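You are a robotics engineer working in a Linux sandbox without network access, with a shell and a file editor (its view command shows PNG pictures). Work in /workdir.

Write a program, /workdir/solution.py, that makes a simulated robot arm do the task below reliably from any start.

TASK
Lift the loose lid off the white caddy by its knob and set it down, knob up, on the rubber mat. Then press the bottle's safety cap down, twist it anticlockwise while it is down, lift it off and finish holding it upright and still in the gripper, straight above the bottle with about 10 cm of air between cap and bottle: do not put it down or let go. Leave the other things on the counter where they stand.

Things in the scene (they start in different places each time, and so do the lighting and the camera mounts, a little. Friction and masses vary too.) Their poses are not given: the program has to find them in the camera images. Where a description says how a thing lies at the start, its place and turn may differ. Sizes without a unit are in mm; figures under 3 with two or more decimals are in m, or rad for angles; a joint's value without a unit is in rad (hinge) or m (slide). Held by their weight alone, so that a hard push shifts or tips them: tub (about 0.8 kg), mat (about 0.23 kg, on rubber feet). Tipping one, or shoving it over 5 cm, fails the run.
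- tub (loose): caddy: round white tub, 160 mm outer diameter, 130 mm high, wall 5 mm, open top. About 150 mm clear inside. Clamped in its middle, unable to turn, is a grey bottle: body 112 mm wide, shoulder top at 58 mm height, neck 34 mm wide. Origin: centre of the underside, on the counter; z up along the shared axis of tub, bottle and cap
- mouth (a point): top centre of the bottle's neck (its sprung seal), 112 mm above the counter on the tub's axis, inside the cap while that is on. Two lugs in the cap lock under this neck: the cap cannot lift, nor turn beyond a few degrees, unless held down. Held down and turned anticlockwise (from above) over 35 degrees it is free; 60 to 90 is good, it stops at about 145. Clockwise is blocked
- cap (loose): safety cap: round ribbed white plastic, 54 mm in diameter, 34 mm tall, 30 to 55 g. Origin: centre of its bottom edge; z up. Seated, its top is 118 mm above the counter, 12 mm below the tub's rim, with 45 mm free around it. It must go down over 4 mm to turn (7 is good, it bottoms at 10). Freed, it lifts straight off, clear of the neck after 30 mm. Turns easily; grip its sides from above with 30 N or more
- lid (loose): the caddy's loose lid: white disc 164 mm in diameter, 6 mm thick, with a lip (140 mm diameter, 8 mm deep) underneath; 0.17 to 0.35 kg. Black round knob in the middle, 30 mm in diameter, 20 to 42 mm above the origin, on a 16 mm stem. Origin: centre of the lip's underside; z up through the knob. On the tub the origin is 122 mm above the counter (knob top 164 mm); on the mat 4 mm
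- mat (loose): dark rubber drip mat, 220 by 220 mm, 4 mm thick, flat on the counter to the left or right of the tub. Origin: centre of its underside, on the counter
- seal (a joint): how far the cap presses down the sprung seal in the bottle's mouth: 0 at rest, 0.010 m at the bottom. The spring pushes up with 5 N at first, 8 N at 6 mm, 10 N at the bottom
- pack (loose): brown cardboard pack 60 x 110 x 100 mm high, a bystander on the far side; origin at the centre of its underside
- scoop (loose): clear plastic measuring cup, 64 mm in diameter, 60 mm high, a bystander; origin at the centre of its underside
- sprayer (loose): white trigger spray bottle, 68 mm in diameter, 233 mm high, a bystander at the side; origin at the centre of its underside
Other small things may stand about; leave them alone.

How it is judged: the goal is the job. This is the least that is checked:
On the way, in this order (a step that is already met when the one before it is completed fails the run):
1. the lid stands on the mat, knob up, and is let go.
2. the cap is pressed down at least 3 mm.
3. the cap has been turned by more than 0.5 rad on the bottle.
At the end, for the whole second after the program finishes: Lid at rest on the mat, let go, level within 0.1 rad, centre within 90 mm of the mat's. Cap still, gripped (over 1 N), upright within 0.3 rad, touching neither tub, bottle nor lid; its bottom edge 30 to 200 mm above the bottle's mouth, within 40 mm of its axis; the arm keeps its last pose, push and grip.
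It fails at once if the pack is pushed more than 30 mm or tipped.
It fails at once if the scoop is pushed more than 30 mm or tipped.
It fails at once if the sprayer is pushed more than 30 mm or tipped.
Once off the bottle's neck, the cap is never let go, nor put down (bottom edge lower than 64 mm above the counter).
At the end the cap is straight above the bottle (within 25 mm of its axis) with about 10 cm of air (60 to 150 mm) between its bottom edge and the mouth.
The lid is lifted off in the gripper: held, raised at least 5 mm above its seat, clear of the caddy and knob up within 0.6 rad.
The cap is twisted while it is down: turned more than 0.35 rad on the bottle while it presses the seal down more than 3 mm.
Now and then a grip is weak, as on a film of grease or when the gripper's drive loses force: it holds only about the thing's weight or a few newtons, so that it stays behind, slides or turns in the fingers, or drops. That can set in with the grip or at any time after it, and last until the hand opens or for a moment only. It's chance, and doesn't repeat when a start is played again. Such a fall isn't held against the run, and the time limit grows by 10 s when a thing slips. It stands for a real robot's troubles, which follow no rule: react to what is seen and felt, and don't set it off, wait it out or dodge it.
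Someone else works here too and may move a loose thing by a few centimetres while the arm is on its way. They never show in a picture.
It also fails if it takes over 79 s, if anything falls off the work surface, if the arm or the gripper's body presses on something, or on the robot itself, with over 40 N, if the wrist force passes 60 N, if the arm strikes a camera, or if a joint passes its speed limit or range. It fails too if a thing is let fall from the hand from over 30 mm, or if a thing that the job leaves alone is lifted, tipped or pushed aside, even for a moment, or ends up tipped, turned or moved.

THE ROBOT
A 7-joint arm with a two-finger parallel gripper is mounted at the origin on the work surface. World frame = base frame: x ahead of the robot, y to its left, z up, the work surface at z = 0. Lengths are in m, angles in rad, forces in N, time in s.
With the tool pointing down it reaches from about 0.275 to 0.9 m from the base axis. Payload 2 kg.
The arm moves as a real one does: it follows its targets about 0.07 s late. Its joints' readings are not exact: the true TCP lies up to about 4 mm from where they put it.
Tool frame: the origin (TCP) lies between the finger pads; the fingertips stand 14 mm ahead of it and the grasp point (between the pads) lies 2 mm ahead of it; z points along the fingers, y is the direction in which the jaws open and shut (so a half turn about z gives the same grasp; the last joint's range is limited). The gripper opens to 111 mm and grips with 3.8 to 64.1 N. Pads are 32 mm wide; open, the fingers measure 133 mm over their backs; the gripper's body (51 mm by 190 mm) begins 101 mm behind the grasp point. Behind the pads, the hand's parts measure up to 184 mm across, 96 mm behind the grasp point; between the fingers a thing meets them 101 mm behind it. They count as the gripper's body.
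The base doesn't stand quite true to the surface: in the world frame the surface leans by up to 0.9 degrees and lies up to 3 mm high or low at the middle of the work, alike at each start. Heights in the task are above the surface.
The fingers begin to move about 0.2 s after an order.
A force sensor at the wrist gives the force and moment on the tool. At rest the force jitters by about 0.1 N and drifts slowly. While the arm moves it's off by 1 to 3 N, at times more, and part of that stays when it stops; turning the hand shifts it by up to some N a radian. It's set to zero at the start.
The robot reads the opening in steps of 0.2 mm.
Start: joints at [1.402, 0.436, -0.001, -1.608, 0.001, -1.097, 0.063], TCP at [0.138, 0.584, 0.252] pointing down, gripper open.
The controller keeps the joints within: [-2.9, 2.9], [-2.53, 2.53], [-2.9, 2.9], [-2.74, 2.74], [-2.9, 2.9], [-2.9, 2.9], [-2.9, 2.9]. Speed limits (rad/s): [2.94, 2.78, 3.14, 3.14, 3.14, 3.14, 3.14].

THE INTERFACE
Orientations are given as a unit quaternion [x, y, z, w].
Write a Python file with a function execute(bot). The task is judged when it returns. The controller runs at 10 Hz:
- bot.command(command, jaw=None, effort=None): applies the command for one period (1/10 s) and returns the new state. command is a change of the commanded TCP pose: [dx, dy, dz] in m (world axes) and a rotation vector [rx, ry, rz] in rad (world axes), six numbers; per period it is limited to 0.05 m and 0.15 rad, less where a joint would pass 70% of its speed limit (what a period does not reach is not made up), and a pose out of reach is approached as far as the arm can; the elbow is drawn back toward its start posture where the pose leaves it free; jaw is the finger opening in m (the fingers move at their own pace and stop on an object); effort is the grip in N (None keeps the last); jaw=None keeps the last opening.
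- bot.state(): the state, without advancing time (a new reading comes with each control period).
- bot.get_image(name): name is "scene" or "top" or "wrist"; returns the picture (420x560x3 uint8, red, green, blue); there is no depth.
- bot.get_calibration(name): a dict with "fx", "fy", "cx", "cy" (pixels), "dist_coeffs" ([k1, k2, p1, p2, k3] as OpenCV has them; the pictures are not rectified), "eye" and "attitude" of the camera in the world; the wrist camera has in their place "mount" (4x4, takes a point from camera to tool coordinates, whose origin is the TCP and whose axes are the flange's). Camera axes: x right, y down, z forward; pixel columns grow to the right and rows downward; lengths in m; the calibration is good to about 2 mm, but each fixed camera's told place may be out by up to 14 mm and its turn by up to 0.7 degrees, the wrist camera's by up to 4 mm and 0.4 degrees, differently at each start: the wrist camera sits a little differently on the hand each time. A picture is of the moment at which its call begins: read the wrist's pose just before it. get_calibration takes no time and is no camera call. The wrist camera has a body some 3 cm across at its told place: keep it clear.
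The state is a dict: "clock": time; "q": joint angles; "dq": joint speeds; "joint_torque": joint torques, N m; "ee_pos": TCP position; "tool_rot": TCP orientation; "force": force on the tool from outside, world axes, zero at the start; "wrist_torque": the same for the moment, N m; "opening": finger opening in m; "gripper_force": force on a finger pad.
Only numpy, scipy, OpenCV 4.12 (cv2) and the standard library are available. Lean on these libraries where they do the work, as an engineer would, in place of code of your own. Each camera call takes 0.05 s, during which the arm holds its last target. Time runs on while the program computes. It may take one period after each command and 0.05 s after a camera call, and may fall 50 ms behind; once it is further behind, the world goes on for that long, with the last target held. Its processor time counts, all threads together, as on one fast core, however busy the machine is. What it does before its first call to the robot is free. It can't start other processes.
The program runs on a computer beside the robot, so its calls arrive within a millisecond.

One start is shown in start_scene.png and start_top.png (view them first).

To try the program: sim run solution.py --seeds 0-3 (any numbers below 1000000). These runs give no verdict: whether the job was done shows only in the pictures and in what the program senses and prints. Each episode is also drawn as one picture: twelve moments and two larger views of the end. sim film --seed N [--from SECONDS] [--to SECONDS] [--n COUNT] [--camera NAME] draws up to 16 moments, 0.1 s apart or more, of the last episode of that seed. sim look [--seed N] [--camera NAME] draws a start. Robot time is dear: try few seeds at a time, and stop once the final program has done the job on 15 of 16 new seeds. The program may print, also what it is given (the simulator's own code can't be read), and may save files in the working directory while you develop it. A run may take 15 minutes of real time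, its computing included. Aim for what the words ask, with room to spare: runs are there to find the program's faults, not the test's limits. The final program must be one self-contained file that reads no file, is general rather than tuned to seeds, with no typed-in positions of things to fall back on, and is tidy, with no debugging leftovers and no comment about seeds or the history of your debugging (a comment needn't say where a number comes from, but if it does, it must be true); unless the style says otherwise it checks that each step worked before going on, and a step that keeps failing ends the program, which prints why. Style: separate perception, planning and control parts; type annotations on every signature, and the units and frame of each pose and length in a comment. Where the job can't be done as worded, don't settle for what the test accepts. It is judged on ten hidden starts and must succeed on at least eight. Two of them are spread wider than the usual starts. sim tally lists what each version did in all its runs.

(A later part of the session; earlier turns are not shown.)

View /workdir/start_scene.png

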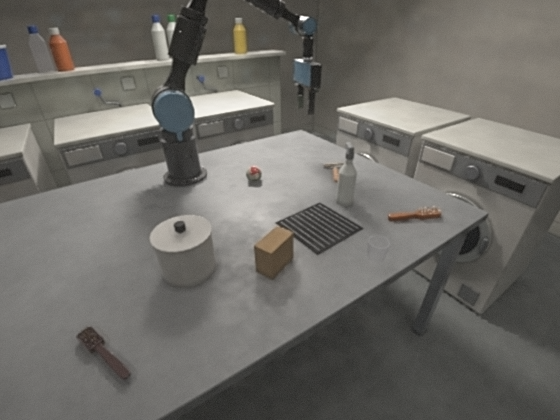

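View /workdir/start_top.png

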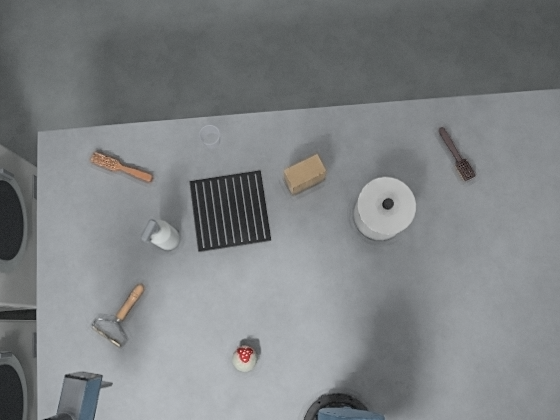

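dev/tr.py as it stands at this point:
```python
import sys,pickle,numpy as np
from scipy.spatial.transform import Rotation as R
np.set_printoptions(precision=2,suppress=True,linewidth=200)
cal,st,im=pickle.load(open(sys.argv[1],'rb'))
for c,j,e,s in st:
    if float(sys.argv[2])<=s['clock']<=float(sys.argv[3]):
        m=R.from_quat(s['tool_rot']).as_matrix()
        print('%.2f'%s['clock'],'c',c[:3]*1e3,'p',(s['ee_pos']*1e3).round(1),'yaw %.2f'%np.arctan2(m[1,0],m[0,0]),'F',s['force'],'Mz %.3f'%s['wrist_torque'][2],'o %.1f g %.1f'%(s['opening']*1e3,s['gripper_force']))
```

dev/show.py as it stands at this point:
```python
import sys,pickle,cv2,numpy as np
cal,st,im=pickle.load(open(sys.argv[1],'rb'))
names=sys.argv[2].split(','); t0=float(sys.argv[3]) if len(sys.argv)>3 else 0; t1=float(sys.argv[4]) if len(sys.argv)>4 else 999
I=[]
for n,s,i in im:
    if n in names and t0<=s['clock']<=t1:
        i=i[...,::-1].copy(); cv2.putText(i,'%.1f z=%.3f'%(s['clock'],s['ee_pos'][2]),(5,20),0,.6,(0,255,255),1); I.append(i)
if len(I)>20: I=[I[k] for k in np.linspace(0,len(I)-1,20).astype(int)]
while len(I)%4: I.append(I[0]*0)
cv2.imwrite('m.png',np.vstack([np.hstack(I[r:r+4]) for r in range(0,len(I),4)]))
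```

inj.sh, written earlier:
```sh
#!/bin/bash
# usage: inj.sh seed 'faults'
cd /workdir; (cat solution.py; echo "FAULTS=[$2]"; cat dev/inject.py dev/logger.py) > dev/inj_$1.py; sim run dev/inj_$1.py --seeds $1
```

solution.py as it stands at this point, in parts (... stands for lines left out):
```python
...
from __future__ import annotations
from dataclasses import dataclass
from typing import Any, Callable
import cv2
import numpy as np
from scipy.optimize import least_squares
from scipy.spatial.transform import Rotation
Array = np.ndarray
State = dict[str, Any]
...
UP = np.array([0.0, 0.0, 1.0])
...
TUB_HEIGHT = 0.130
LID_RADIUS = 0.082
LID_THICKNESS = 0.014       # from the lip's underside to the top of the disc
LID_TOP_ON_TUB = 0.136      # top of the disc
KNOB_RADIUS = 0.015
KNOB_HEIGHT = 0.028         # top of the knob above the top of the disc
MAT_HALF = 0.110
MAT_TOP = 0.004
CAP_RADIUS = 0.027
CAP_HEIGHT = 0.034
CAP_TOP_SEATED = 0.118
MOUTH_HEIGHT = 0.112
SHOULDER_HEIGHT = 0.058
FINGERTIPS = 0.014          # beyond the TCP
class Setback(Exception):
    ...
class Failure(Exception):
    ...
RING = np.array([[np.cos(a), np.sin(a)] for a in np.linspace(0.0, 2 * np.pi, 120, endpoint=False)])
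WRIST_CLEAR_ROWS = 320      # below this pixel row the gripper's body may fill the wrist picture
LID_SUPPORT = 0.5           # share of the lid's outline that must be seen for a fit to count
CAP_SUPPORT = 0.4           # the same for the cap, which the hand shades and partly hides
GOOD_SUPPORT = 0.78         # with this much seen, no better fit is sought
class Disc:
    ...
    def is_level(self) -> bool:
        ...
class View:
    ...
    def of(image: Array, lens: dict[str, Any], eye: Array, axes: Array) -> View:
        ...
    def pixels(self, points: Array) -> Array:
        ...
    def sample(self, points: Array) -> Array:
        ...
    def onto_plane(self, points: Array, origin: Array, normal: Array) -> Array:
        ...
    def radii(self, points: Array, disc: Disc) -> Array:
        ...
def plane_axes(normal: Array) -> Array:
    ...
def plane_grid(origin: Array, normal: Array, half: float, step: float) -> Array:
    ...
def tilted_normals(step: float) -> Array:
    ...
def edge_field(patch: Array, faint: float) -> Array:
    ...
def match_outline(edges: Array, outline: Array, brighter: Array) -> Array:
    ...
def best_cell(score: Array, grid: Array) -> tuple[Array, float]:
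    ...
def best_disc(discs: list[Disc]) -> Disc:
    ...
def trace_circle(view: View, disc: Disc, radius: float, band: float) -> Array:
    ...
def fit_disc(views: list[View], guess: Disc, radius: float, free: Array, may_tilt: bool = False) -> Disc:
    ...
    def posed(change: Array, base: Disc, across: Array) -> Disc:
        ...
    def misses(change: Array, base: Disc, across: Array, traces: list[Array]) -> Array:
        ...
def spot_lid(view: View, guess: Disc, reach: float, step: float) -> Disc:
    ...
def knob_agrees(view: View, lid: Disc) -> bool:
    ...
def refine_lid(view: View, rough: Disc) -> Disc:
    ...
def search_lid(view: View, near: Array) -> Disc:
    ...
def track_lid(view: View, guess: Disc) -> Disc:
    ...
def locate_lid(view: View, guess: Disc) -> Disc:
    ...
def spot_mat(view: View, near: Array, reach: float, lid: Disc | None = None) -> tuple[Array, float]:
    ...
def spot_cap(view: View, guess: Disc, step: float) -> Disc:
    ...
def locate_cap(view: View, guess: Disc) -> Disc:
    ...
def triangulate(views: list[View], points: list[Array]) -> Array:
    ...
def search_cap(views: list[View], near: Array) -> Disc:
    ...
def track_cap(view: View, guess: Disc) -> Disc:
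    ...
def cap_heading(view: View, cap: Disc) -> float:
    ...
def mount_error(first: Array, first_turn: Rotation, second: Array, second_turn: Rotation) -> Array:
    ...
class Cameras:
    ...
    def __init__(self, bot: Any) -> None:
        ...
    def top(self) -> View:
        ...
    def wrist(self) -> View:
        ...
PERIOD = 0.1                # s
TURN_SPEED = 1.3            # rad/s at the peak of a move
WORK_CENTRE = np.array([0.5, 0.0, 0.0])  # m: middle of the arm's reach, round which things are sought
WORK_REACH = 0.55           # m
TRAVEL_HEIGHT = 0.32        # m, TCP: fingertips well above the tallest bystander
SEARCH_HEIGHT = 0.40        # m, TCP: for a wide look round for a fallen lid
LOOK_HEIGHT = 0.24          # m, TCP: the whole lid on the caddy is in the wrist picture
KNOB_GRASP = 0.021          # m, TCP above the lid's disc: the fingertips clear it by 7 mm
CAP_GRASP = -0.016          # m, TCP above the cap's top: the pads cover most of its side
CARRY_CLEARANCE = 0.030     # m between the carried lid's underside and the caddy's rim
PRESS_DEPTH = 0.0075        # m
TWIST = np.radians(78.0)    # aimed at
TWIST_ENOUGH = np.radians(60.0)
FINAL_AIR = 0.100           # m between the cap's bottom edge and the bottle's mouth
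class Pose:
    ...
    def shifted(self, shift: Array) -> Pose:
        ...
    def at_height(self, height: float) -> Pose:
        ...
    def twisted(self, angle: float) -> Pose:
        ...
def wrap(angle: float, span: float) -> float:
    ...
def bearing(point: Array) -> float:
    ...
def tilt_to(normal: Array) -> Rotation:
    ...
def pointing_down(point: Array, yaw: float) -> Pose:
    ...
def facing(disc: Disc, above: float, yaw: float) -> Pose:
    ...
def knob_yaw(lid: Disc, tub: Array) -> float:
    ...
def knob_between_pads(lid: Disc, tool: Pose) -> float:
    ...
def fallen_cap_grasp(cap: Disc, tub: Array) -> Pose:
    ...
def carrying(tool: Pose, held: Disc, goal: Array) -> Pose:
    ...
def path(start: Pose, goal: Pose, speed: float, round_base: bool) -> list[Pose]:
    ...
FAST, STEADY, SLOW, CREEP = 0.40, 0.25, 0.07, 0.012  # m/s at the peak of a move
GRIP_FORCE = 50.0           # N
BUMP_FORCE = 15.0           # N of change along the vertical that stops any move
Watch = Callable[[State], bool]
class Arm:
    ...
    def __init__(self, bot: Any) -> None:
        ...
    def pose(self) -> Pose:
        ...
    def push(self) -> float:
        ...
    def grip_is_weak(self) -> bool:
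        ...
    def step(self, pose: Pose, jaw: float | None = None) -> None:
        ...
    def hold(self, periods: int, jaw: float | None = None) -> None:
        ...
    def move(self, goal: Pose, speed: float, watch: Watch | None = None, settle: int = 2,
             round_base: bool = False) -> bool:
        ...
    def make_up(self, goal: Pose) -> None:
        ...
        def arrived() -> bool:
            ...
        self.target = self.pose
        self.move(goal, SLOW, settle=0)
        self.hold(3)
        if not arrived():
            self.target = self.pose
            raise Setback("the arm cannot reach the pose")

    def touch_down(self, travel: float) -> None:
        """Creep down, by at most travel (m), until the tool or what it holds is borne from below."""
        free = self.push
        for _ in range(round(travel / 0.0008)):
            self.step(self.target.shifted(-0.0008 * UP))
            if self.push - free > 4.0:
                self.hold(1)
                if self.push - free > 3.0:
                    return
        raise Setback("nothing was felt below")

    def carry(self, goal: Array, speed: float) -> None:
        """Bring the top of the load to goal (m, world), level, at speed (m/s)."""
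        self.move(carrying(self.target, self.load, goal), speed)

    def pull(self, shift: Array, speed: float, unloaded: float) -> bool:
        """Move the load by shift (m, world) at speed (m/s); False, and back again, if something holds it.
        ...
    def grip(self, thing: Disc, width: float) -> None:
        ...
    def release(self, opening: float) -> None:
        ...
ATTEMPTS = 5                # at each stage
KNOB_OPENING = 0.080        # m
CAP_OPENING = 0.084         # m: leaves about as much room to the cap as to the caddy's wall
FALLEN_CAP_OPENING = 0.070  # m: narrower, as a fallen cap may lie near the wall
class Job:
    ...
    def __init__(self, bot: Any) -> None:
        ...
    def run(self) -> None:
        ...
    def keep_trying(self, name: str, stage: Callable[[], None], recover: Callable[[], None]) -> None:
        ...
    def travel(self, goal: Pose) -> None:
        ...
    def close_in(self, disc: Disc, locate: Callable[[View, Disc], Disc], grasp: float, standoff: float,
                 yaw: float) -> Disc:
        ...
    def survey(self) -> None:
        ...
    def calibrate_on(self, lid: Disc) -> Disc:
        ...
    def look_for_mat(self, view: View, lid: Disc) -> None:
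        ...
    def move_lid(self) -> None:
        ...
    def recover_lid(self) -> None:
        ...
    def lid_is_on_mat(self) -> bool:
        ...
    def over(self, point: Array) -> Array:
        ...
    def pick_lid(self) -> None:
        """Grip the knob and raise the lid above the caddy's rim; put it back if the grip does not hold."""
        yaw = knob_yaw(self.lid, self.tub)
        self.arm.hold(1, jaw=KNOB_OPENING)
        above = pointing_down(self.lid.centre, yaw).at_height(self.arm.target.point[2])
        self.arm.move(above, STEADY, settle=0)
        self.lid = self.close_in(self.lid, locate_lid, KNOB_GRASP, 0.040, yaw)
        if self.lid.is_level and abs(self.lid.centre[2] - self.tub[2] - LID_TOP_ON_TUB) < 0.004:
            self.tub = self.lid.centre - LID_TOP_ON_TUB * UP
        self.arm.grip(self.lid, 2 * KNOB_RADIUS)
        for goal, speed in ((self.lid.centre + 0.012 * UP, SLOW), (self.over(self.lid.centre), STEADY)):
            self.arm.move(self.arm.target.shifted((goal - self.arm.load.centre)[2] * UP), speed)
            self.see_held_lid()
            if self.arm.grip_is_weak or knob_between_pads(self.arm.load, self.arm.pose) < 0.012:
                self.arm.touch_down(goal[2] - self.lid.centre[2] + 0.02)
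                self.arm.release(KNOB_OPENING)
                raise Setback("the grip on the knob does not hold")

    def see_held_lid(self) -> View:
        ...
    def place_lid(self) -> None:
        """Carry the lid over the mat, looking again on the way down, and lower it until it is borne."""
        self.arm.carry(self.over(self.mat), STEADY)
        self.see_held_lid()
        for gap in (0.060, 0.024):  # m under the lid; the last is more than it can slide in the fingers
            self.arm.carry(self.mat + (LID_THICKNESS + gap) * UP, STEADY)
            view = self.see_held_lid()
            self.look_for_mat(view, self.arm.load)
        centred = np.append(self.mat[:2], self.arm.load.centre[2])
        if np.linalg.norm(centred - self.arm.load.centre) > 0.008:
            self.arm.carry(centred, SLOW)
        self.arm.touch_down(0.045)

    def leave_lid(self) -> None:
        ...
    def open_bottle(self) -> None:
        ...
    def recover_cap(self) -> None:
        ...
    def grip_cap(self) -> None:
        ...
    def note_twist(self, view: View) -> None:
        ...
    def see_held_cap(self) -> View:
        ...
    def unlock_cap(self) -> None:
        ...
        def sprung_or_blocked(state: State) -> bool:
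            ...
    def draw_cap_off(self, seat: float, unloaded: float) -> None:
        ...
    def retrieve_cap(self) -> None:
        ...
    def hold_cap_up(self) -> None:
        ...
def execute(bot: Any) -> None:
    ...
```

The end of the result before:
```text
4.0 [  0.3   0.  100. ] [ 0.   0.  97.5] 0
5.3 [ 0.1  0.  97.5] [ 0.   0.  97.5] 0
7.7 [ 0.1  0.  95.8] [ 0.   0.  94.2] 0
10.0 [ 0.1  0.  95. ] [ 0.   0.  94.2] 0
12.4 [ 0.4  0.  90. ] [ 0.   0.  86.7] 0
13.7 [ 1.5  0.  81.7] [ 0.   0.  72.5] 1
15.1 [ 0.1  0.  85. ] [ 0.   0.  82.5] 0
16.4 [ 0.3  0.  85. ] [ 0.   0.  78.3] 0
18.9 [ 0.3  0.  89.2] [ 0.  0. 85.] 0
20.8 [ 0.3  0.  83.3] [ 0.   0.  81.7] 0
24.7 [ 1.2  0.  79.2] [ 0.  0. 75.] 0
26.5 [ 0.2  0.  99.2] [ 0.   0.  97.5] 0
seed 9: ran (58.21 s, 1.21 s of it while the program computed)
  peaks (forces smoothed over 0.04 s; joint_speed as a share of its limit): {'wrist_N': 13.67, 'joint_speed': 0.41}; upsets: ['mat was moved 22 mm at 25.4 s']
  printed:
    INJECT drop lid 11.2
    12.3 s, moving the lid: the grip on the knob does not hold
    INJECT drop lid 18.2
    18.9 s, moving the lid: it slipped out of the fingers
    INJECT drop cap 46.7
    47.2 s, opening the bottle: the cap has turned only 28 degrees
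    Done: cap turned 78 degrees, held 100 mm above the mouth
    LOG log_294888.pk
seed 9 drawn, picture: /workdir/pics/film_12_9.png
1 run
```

```bash
cd /workdir; sim run solution.py --seeds 100-107
```

```text
seed 100: ran (33.56 s, 0.36 s of it while the program computed)
  peaks (forces smoothed over 0.04 s; joint_speed as a share of its limit): {'wrist_N': 11.39, 'joint_speed': 0.38}
  printed:
    Done: cap turned 78 degrees, held 99 mm above the mouth
seed 101: ran (33.54 s, 0.64 s of it while the program computed)
  peaks (forces smoothed over 0.04 s; joint_speed as a share of its limit): {'wrist_N': 8.27, 'joint_speed': 0.37}
  printed:
    Done: cap turned 78 degrees, held 99 mm above the mouth
seed 102: ran (33.89 s, 0.59 s of it while the program computed)
  peaks (forces smoothed over 0.04 s; joint_speed as a share of its limit): {'wrist_N': 8.41, 'joint_speed': 0.38}; upsets: ['mat was moved 26 mm at 12.5 s']
  printed:
    Done: cap turned 78 degrees, held 100 mm above the mouth
seed 103: ran (43.43 s, 0.53 s of it while the program computed)
  peaks (forces smoothed over 0.04 s; joint_speed as a share of its limit): {'wrist_N': 18.34, 'joint_speed': 0.36}; upsets: ['mat was moved 18 mm at 22.1 s']
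  printed:
    14.7 s, moving the lid: the grip on the knob does not hold
    15.0 s, moving the lid: the hand met something
    Done: cap turned 78 degrees, held 99 mm above the mouth
seed 104: ran (33.3 s, 0.5 s of it while the program computed)
  peaks (forces smoothed over 0.04 s; joint_speed as a share of its limit): {'wrist_N': 11.31, 'joint_speed': 0.37}
  printed:
    Done: cap turned 78 degrees, held 99 mm above the mouth
seed 105: ran (33.76 s, 0.26 s of it while the program computed)
  peaks (forces smoothed over 0.04 s; joint_speed as a share of its limit): {'wrist_N': 15.84, 'joint_speed': 0.4}; upsets: ['mat was moved 29 mm at 12.8 s']
  printed:
    Done: cap turned 78 degrees, held 99 mm above the mouth
seed 106: ran (33.5 s, 0.3 s of it while the program computed)
  peaks (forces smoothed over 0.04 s; joint_speed as a share of its limit): {'wrist_N': 11.75, 'joint_speed': 0.39}
  printed:
    Done: cap turned 78 degrees, held 99 mm above the mouth
seed 107: ran (33.46 s, 0.36 s of it while the program computed)
  peaks (forces smoothed over 0.04 s; joint_speed as a share of its limit): {'wrist_N': 9.7, 'joint_speed': 0.47}
  printed:
    Done: cap turned 78 degrees, held 99 mm above the mouth
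seed 100 drawn, picture: /workdir/pics/film_20_100.png
seed 101 drawn, picture: /workdir/pics/film_20_101.png
seed 102 drawn, picture: /workdir/pics/film_20_102.png
seed 103 drawn, picture: /workdir/pics/film_20_103.png
seed 104 drawn, picture: /workdir/pics/film_20_104.png
seed 105 drawn, picture: /workdir/pics/film_20_105.png
seed 106 drawn, picture: /workdir/pics/film_20_106.png
seed 107 drawn, picture: /workdir/pics/film_20_107.png
8 run
```

```bash
cd /workdir; sim film --seed 103 --from 9.5 --to 17 --n 16 --camera wrist; cat > dev/ends.py <<'E'
import sys,cv2,numpy as np
I=[cv2.resize(cv2.imread(f)[675:],None,fx=.8,fy=.8,interpolation=cv2.INTER_AREA) for f in sys.argv[1:]]
cv2.imwrite('m.png',np.vstack([np.hstack(I[r:r+2]) for r in range(0,len(I),2)]))
E
python3 dev/ends.py pics/film_20_10?.png; ls -t pics | head -2
```

View /workdir/m.png

```text
picture: /workdir/pics/part_1_103.png
part_1_103.png
film_20_107.png
```

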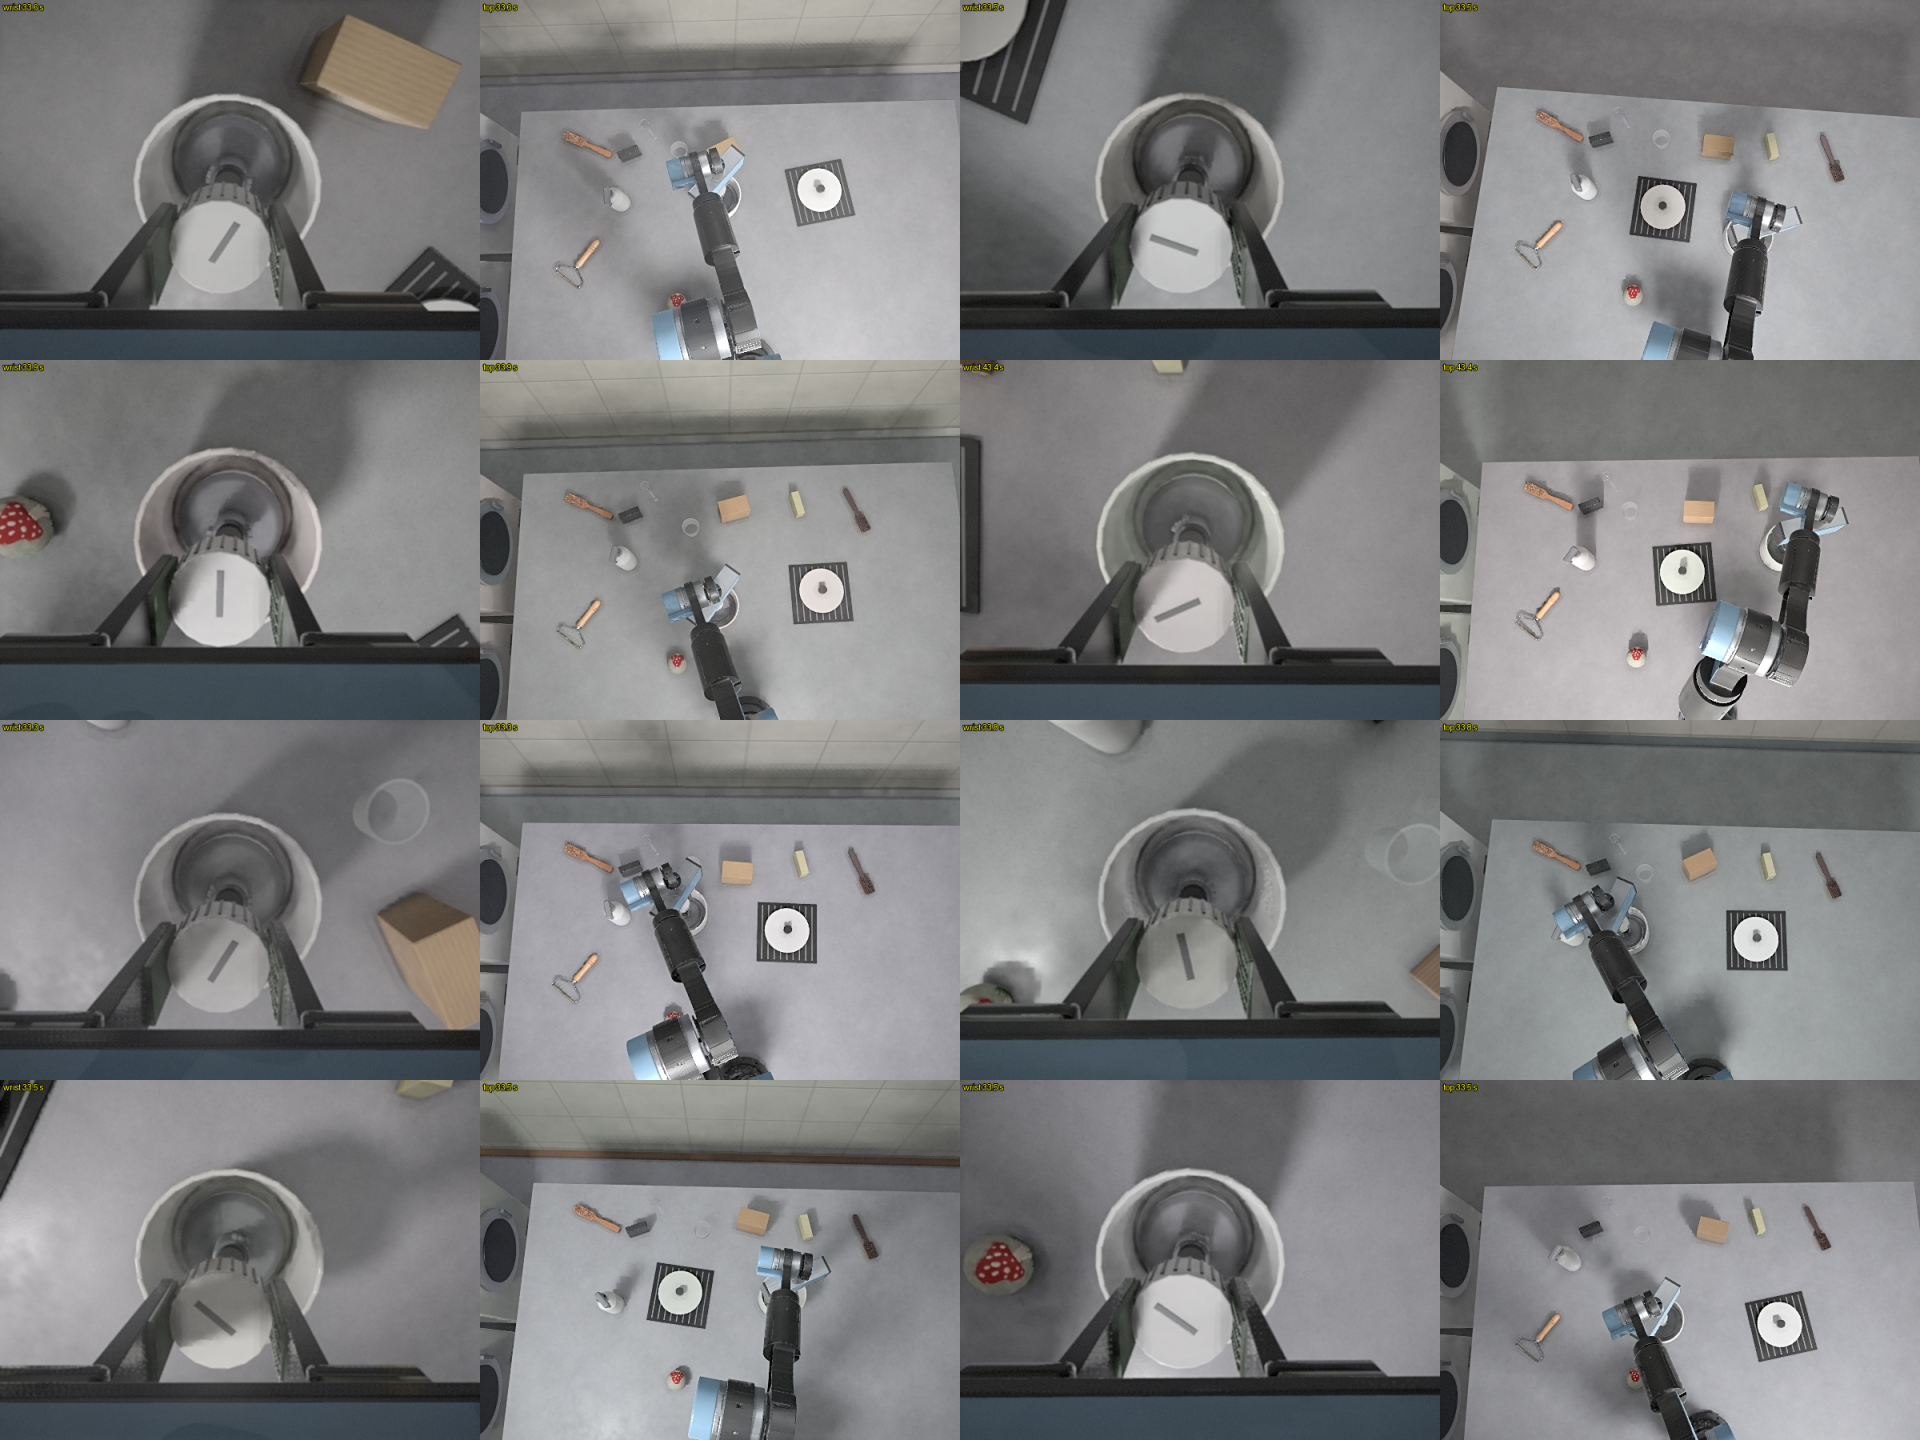

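View /workdir/pics/part_1_103.png

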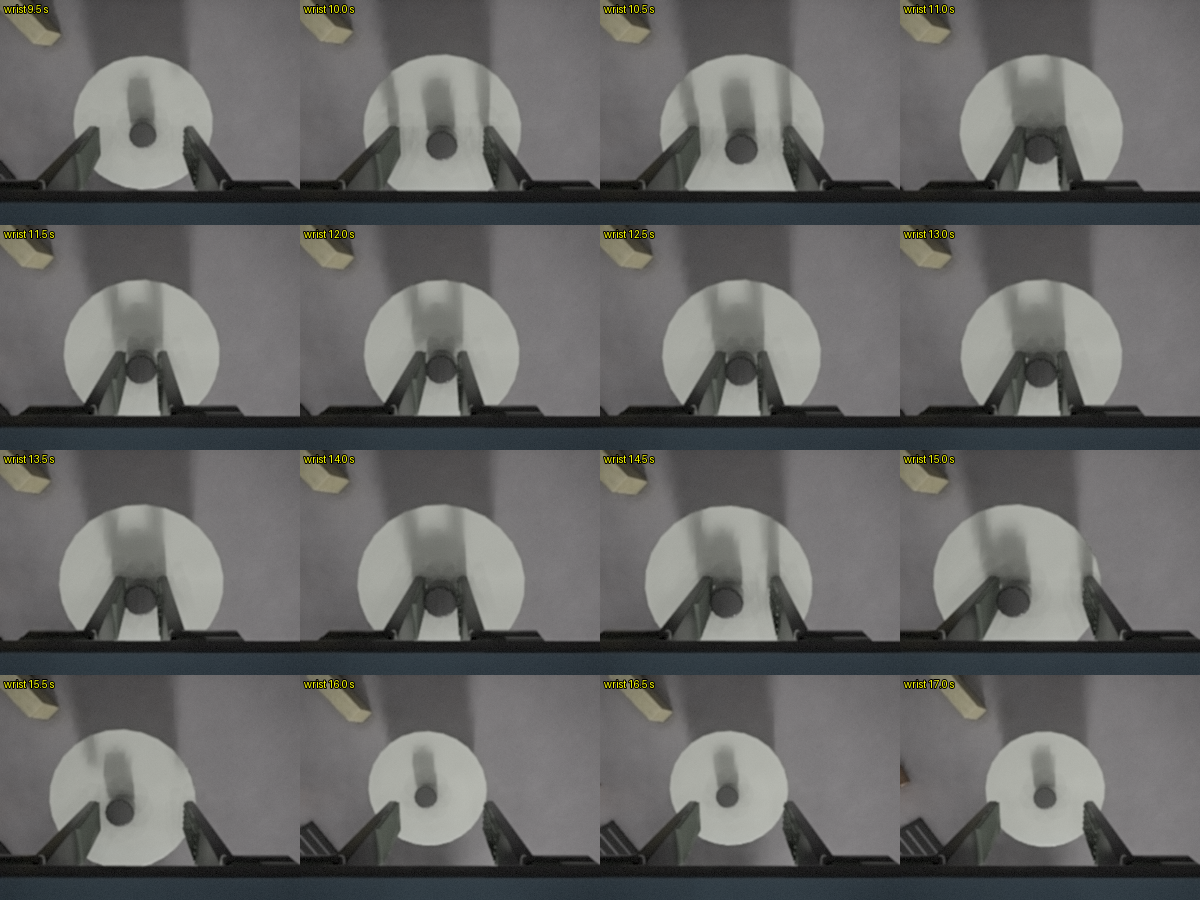

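```bash
cd /workdir; python3 - <<'E'
s=open('solution.py').read()
def rep(a,b):
    global s
    assert s.count(a)==1,(a,s.count(a))
    s=s.replace(a,b)
a=s.index("    def touch_down"); b=s.index("    def carry(")
s=s[:a]+'''    def touch_down(self, travel: float) -> bool:
        """Creep down until the tool or its load is borne from below; False if travel (m) is used up first."""
        free = self.push
        for _ in range(round(travel / 0.0008)):
            self.step(self.target.shifted(-0.0008 * UP))
            if self.push - free > 4.0:
                self.hold(1)
                if self.push - free > 3.0:
                    self.ease_off(free + 4.0)
                    return True
        return False

    def ease_off(self, push: float) -> None:
        """Rise until no more than push (N) is read: fingers that press on a thing drag it when they open."""
        for _ in range(6):
            if self.push <= push:
                return
            self.step(self.target.shifted(0.0005 * UP))
            self.hold(1)

'''+s[b:]
rep("self.arm.touch_down(goal[2] - self.lid.centre[2] + 0.02)","self.arm.touch_down(self.arm.load.centre[2] - self.lid.centre[2])")
rep("        self.arm.touch_down(0.045)\n","        if not self.arm.touch_down(0.045):\n            raise Setback(\"the mat was not felt under the lid\")\n")
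open('solution.py','w').write(s)
s=open('dev/inject.py').read()
s=s.replace("        s.n+=1","        if s.act=='loose' and s.n==0: jaw=s.g['opening']+.002\n        s.n+=1")
open('dev/inject.py','w').write(s)
E
dev/inj.sh 103 '("loose","lid",lambda r,z,a:True),("loose","lid",lambda r,z,a:z<-.104)'; f=$(ls -t log*|head -1); python3 dev/tr.py $f 0 99 | awk '$1>10 && $1<13.5 || $1>26 && $1<32' | cut -c1-130; python3 dev/show.py $f wrist 9 38
```

View /workdir/m.png

```text
seed 103: ran (41.9 s, 0.3 s of it while the program computed)
  peaks (forces smoothed over 0.04 s; joint_speed as a share of its limit): {'wrist_N': 17.45, 'joint_speed': 0.36}; upsets: ['mat was moved 18 mm at 18.9 s']
  printed:
    INJECT loose lid 10.8
    12.1 s, moving the lid: the grip on the knob does not hold
    INJECT loose lid 24.0
    Done: cap turned 78 degrees, held 99 mm above the mouth
    LOG log_297804.pk
seed 103 drawn, picture: /workdir/pics/film_21_103.png
1 run
10.10 c [-0.    0.   -1.37] p [ 583.1 -309.1  155.5] yaw -0.49 F [-2.25 -0.96 -0.14] Mz -0.063 o 80.0 g 0.0
10.20 c [0. 0. 0.] p [ 583.2 -309.2  154.6] yaw -0.49 F [-2.57 -1.27  0.15] Mz -0.075 o 80.0 g 0.0
10.30 c [0. 0. 0.] p [ 583.2 -309.2  154.2] yaw -0.49 F [-2.36 -1.16 -0.17] Mz -0.085 o 80.0 g 0.0
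10.45 c [0. 0. 0.] p [ 583.2 -309.3  154.8] yaw -0.49 F [-2.58 -1.4  -0.21] Mz -0.072 o 80.0 g 0.0
10.55 c [0. 0. 0.] p [ 583.3 -309.2  155.1] yaw -0.49 F [-2.26 -1.04 -0.18] Mz -0.074 o 80.0 g 0.0
10.65 c [0. 0. 0.] p [ 583.4 -309.1  155.2] yaw -0.49 F [-2.54 -1.16  0.04] Mz -0.080 o 62.1 g 0.0
10.75 c [0. 0. 0.] p [ 583.3 -309.2  155.3] yaw -0.49 F [-2.55 -1.09 -0.14] Mz -0.080 o 34.5 g 0.0
10.85 c [0. 0. 0.] p [ 583.3 -309.2  155.3] yaw -0.49 F [-2.57 -1.17  0.08] Mz -0.072 o 29.1 g 50.0
10.95 c [0. 0. 0.] p [ 583.3 -309.2  155.2] yaw -0.49 F [-2.64 -1.23  0.09] Mz -0.076 o 29.1 g 50.0
11.05 c [0.   0.   1.88] p [ 583.4 -309.2  155.6] yaw -0.49 F [-2.27 -1.32 -1.89] Mz -0.075 o 29.1 g 50.0
11.15 c [0.   0.   4.12] p [ 582.7 -308.9  157.8] yaw -0.49 F [-2.63 -1.44 -0.47] Mz -0.084 o 30.9 g 0.0
11.25 c [0.   0.   4.12] p [ 582.7 -309.   162.5] yaw -0.49 F [-2.5  -1.61  0.  ] Mz -0.069 o 31.1 g 0.0
11.35 c [0.   0.   1.88] p [ 583.5 -309.4  166.9] yaw -0.49 F [-2.58 -0.48  0.04] Mz -0.080 o 31.1 g 0.0
11.45 c [0. 0. 0.] p [ 583.7 -309.4  168.3] yaw -0.49 F [-2.51 -0.94  0.21] Mz -0.076 o 31.1 g 0.0
11.55 c [0. 0. 0.] p [ 584.  -309.5  168.2] yaw -0.49 F [-2.63 -1.02 -0.07] Mz -0.085 o 31.1 g 0.0
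11.70 c [0. 0. 0.] p [ 583.7 -309.5  167.7] yaw -0.49 F [-2.6  -1.1  -0.23] Mz -0.075 o 31.1 g 0.0
11.80 c [0. 0. 0.] p [ 583.4 -309.3  167.2] yaw -0.49 F [-2.55 -1.13  0.06] Mz -0.076 o 31.1 g 0.0
11.90 c [0. 0. 0.] p [ 583.2 -309.1  166.8] yaw -0.49 F [-2.42 -1.21 -0.07] Mz -0.073 o 49.1 g 0.0
12.00 c [0. 0. 0.] p [ 583.1 -309.1  166.9] yaw -0.49 F [-2.38 -1.35 -0.13] Mz -0.077 o 73.7 g 0.0
12.10 c [0. 0. 0.] p [ 583.1 -309.2  167.1] yaw -0.49 F [-2.38 -1.22 -0.16] Mz -0.086 o 79.2 g 0.0
12.20 c [0. 0. 0.] p [ 583.1 -309.2  167.2] yaw -0.49 F [-2.49 -1.12  0.05] Mz -0.082 o 79.9 g 0.0
12.30 c [0.   0.   3.14] p [ 583.2 -309.2  167.9] yaw -0.49 F [-2.45 -1.2  -0.48] Mz -0.076 o 80.0 g 0.0
12.40 c [0.   0.   8.29] p [ 582.1 -308.6  172.2] yaw -0.49 F [-2.22 -0.38 -1.15] Mz -0.072 o 80.0 g 0.0
12.50 c [ 0.    0.   11.72] p [ 582.6 -308.9  182.5] yaw -0.49 F [-2.28  0.25 -1.42] Mz -0.072 o 80.0 g 0.0
12.60 c [ 0.    0.   13.43] p [ 583.3 -309.2  196.5] yaw -0.49 F [-2.13 -0.77 -0.52] Mz -0.080 o 80.0 g 0.0
12.70 c [ 0.    0.   13.43] p [ 583.6 -309.4  210.9] yaw -0.49 F [-1.88 -1.09 -0.34] Mz -0.071 o 80.0 g 0.0
12.80 c [ 0.    0.   11.72] p [ 583.7 -309.4  223.9] yaw -0.49 F [-2.19 -1.82 -0.69] Mz -0.060 o 80.0 g 0.0
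12.90 c [0.   0.   8.29] p [ 583.7 -309.4  234.1] yaw -0.49 F [-3.31 -1.58  0.31] Mz -0.082 o 80.0 g 0.0
13.00 c [0.   0.   3.14] p [ 583.8 -309.5  239.9] yaw -0.49 F [-2.12 -1.11  0.24] Mz -0.063 o 80.0 g 0.0
13.10 c [0. 0. 0.] p [ 583.6 -309.3  241. ] yaw -0.49 F [-2.25 -1.05 -0.2 ] Mz -0.062 o 80.0 g 0.0
13.20 c [0. 0. 0.] p [ 583.7 -309.4  241. ] yaw -0.49 F [-2.29 -0.78 -0.14] Mz -0.067 o 80.0 g 0.0
13.35 c [0. 0. 0.] p [ 583.6 -309.4  240.7] yaw -0.49 F [-2.33 -0.92 -0.01] Mz -0.074 o 80.0 g 0.0
13.45 c [0.17 0.23 0.  ] p [ 583.5 -309.2  240.4] yaw -0.49 F [-2.48 -1.19 -0.12] Mz -0.077 o 80.0 g 0.0
26.10 c [ 0.   0.  -0.8] p [520.1  76.3  33.4] yaw -0.49 F [-2.59 -0.69 -0.11] Mz -0.077 o 31.1 g 0.0
26.20 c [ 0.   0.  -0.8] p [520.   76.3  32.6] yaw -0.49 F [-2.52 -0.64  0.26] Mz -0.073 o 31.1 g 0.0
26.30 c [ 0.   0.  -0.8] p [520.1  76.2  32. ] yaw -0.49 F [-4.2   0.41 15.88] Mz -0.020 o 31.1 g 8.1
26.40 c [0. 0. 0.] p [520.1  76.3  31.9] yaw -0.49 F [-4.71  0.35 17.2 ] Mz -0.016 o 31.1 g 8.7
26.50 c [0.  0.  0.5] p [520.   76.3  32. ] yaw -0.49 F [-4.01  0.32 15.  ] Mz -0.030 o 31.1 g 7.6
26.60 c [0. 0. 0.] p [520.   76.3  32. ] yaw -0.49 F [-3.6   0.11 12.89] Mz -0.036 o 31.1 g 6.6
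26.70 c [0.  0.  0.5] p [520.1  76.3  32. ] yaw -0.49 F [-3.37  0.1  10.81] Mz -0.046 o 31.1 g 5.6
26.80 c [0. 0. 0.] p [520.   76.3  32. ] yaw -0.49 F [-3.12 -0.08  9.04] Mz -0.052 o 31.1 g 4.7
26.90 c [0.  0.  0.5] p [520.   76.3  32.1] yaw -0.49 F [-2.77 -0.15  7.36] Mz -0.050 o 31.1 g 3.8
27.00 c [0. 0. 0.] p [520.   76.3  32.1] yaw -0.49 F [-2.3  -0.24  5.33] Mz -0.061 o 31.1 g 2.8
27.10 c [0.  0.  0.5] p [520.   76.3  32.1] yaw -0.49 F [-1.63 -0.15  3.26] Mz -0.064 o 31.1 g 1.8
27.20 c [0. 0. 0.] p [519.7  76.2  32.2] yaw -0.49 F [-1.37 -0.58 -0.26] Mz -0.077 o 31.1 g 0.4
27.30 c [0. 0. 0.] p [519.3  76.2  32.4] yaw -0.49 F [-1.62 -0.52 -0.78] Mz -0.080 o 31.1 g 0.3
27.40 c [0. 0. 0.] p [519.3  76.2  32.7] yaw -0.49 F [-2.09 -0.68 -0.85] Mz -0.059 o 31.1 g 0.2
27.50 c [0. 0. 0.] p [519.5  76.1  33. ] yaw -0.49 F [-2.42 -0.89 -0.44] Mz -0.068 o 49.1 g 0.0
27.60 c [0. 0. 0.] p [519.7  76.1  33.2] yaw -0.49 F [-2.48 -0.71 -0.62] Mz -0.073 o 73.7 g 0.0
27.70 c [0. 0. 0.] p [519.9  76.2  33.3] yaw -0.49 F [-2.48 -0.96 -0.6 ] Mz -0.076 o 79.2 g 0.0
27.80 c [0.   0.   3.49] p [519.5  76.2  34.2] yaw -0.49 F [-2.24 -0.97 -0.98] Mz -0.069 o 79.9 g 0.0
27.90 c [0.   0.   9.71] p [518.8  76.1  39.4] yaw -0.49 F [-1.93 -1.76 -1.4 ] Mz -0.073 o 80.0 g 0.0
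28.00 c [ 0.   0.  14.8] p [518.9  76.3  51.5] yaw -0.49 F [-3.13 -1.52 -1.36] Mz -0.075 o 80.0 g 0.0
28.10 c [ 0.    0.   18.76] p [519.6  76.4  69.2] yaw -0.49 F [-2.02 -1.59 -1.48] Mz -0.065 o 80.0 g 0.0
28.20 c [ 0.    0.   21.59] p [520.   76.6  89.9] yaw -0.49 F [-1.99 -1.26 -0.37] Mz -0.072 o 80.0 g 0.0
28.30 c [ 0.    0.   23.28] p [520.1  76.6 112.6] yaw -0.49 F [-2.11 -2.07 -1.64] Mz -0.074 o 80.0 g 0.0
28.40 c [ 0.    0.   23.85] p [520.2  76.7 136.6] yaw -0.49 F [-1.71 -1.18 -1.15] Mz -0.085 o 80.0 g 0.0
28.50 c [ 0.    0.   23.28] p [520.3  76.7 160.6] yaw -0.49 F [-1.02 -0.81 -0.43] Mz -0.065 o 80.0 g 0.0
28.60 c [ 0.    0.   21.59] p [520.4  76.8 183.5] yaw -0.49 F [-1.42 -1.47 -0.84] Mz -0.079 o 80.0 g 0.0
28.70 c [ 0.    0.   18.76] p [520.5  76.8 204.2] yaw -0.49 F [-1.74 -0.05 -0.59] Mz -0.069 o 80.0 g 0.0
28.80 c [ 0.   0.  14.8] p [520.5  76.8 221.6] yaw -0.49 F [-2.36 -0.2   1.43] Mz -0.070 o 80.0 g 0.0
28.90 c [0.   0.   9.71] p [520.6  76.6 234.4] yaw -0.49 F [-2.17 -1.51  0.26] Mz -0.082 o 80.0 g 0.0
29.00 c [0.   0.   3.49] p [520.6  76.3 240.9] yaw -0.49 F [-2.38 -0.79  0.56] Mz -0.065 o 80.0 g 0.0
29.10 c [0. 0. 0.] p [520.1  76.2 241.7] yaw -0.49 F [-2.27 -1.09 -0.28] Mz -0.079 o 80.0 g 0.0
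29.20 c [0. 0. 0.] p [520.1  76.5 241. ] yaw -0.49 F [-2.42 -1.05  0.08] Mz -0.072 o 80.0 g 0.0
29.35 c [0. 0. 0.] p [520.1  76.5 240.4] yaw -0.49 F [-2.5  -1.02 -0.18] Mz -0.072 o 80.0 g 0.0
29.45 c [ 0.57 -3.43  0.  ] p [520.3  75.5 240.4] yaw -0.49 F [-2.58 -0.82  0.08] Mz -0.070 o 80.0 g 0.0
29.55 c [ 1.61 -9.77  0.  ] p [520.8  70.6 240.2] yaw -0.50 F [-1.72 -0.24  0.2 ] Mz -0.077 o 83.4 g 0.0
29.65 c [  2.53 -15.32   0.  ] p [522.8  58.2 240.3] yaw -0.52 F [-2.28 -0.75 -0.38] Mz -0.068 o 83.9 g 0.0
29.75 c [  3.31 -20.07   0.  ] p [526.   39.5 240.5] yaw -0.55 F [-1.22 -0.93  1.39] Mz -0.086 o 84.0 g 0.0
29.85 c [  3.97 -24.03   0.  ] p [529.8  16.9 240.5] yaw -0.59 F [-2.31 -1.15  0.97] Mz -0.078 o 84.0 g 0.0
29.95 c [  4.49 -27.2    0.  ] p [533.9  -8.8 240.5] yaw -0.64 F [-2.53 -2.04  0.96] Mz -0.072 o 84.0 g 0.0
30.05 c [  4.88 -29.58   0.  ] p [538.5 -37.2 240.6] yaw -0.69 F [-2.42 -2.54 -1.7 ] Mz -0.078 o 84.0 g 0.0
30.15 c [  5.15 -31.16   0.  ] p [543.4 -67.8 240.6] yaw -0.74 F [-2.87 -1.27 -1.15] Mz -0.076 o 84.0 g 0.0
30.25 c [  5.28 -31.96   0.  ] p [548.5 -99.5 240.6] yaw -0.80 F [-2.87 -2.22 -0.75] Mz -0.072 o 84.0 g 0.0
30.35 c [  5.28 -31.96   0.  ] p [ 553.6 -131.8  240.6] yaw -0.85 F [-2.86  0.34  2.11] Mz -0.067 o 84.0 g 0.0
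30.45 c [  5.15 -31.16   0.  ] p [ 558.6 -163.8  240.5] yaw -0.91 F [-3.16  0.34 -0.37] Mz -0.077 o 84.0 g 0.0
30.55 c [  4.88 -29.58   0.  ] p [ 563.4 -194.6  240.3] yaw -0.96 F [-2.25 -1.23  0.4 ] Mz -0.065 o 84.0 g 0.0
30.65 c [  4.49 -27.2    0.  ] p [ 568.  -223.5  240.1] yaw -1.02 F [-1.97 -0.83 -0.31] Mz -0.073 o 84.0 g 0.0
30.75 c [  3.97 -24.03   0.  ] p [ 571.8 -250.1  240. ] yaw -1.06 F [-1.77 -0.66  1.31] Mz -0.064 o 84.0 g 0.0
30.85 c [  3.31 -20.07   0.  ] p [ 574.7 -273.6  239.9] yaw -1.10 F [-2.07 -0.19  0.49] Mz -0.076 o 84.0 g 0.0
30.95 c [  2.53 -15.32   0.  ] p [ 577.6 -291.5  239.6] yaw -1.14 F [-2.67 -2.03 -0.18] Mz -0.073 o 84.0 g 0.0
31.05 c [ 1.61 -9.77  0.  ] p [ 580.6 -302.9  239.4] yaw -1.16 F [-2.78 -0.88  0.41] Mz -0.058 o 84.0 g 0.0
31.15 c [ 0.57 -3.43  0.  ] p [ 582.4 -308.7  239.6] yaw -1.17 F [-3.25 -0.79 -0.03] Mz -0.063 o 84.0 g 0.0
31.25 c [0. 0. 0.] p [ 583.3 -309.3  239.7] yaw -1.17 F [-2.74 -0.29 -0.29] Mz -0.073 o 84.0 g 0.0
31.35 c [0. 0. 0.] p [ 584.3 -307.8  240.1] yaw -1.17 F [-2.99  0.34 -0.2 ] Mz -0.068 o 84.0 g 0.0
31.50 c [-0.06 -0.04 -3.61] p [ 584.2 -307.6  239.8] yaw -1.17 F [-3.07  0.13  0.11] Mz -0.070 o 84.0 g 0.0
31.60 c [-0.15 -0.11 -9.53] p [ 584.4 -308.4  235.1] yaw -1.17 F [-3.09 -0.24  0.27] Mz -0.066 o 84.0 g 0.0
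31.70 c [ -0.21  -0.16 -13.47] p [ 584.  -308.8  223.8] yaw -1.17 F [-2.48 -0.55  1.52] Mz -0.063 o 84.0 g 0.0
31.80 c [ -0.24  -0.18 -15.44] p [ 583.2 -309.   207.8] yaw -1.17 F [-2.73 -1.36  0.87] Mz -0.070 o 84.0 g 0.0
31.90 c [ -0.24  -0.18 -15.44] p [ 582.4 -309.1  190.9] yaw -1.17 F [-4.32 -0.23 -0.29] Mz -0.068 o 84.0 g 0.0
```

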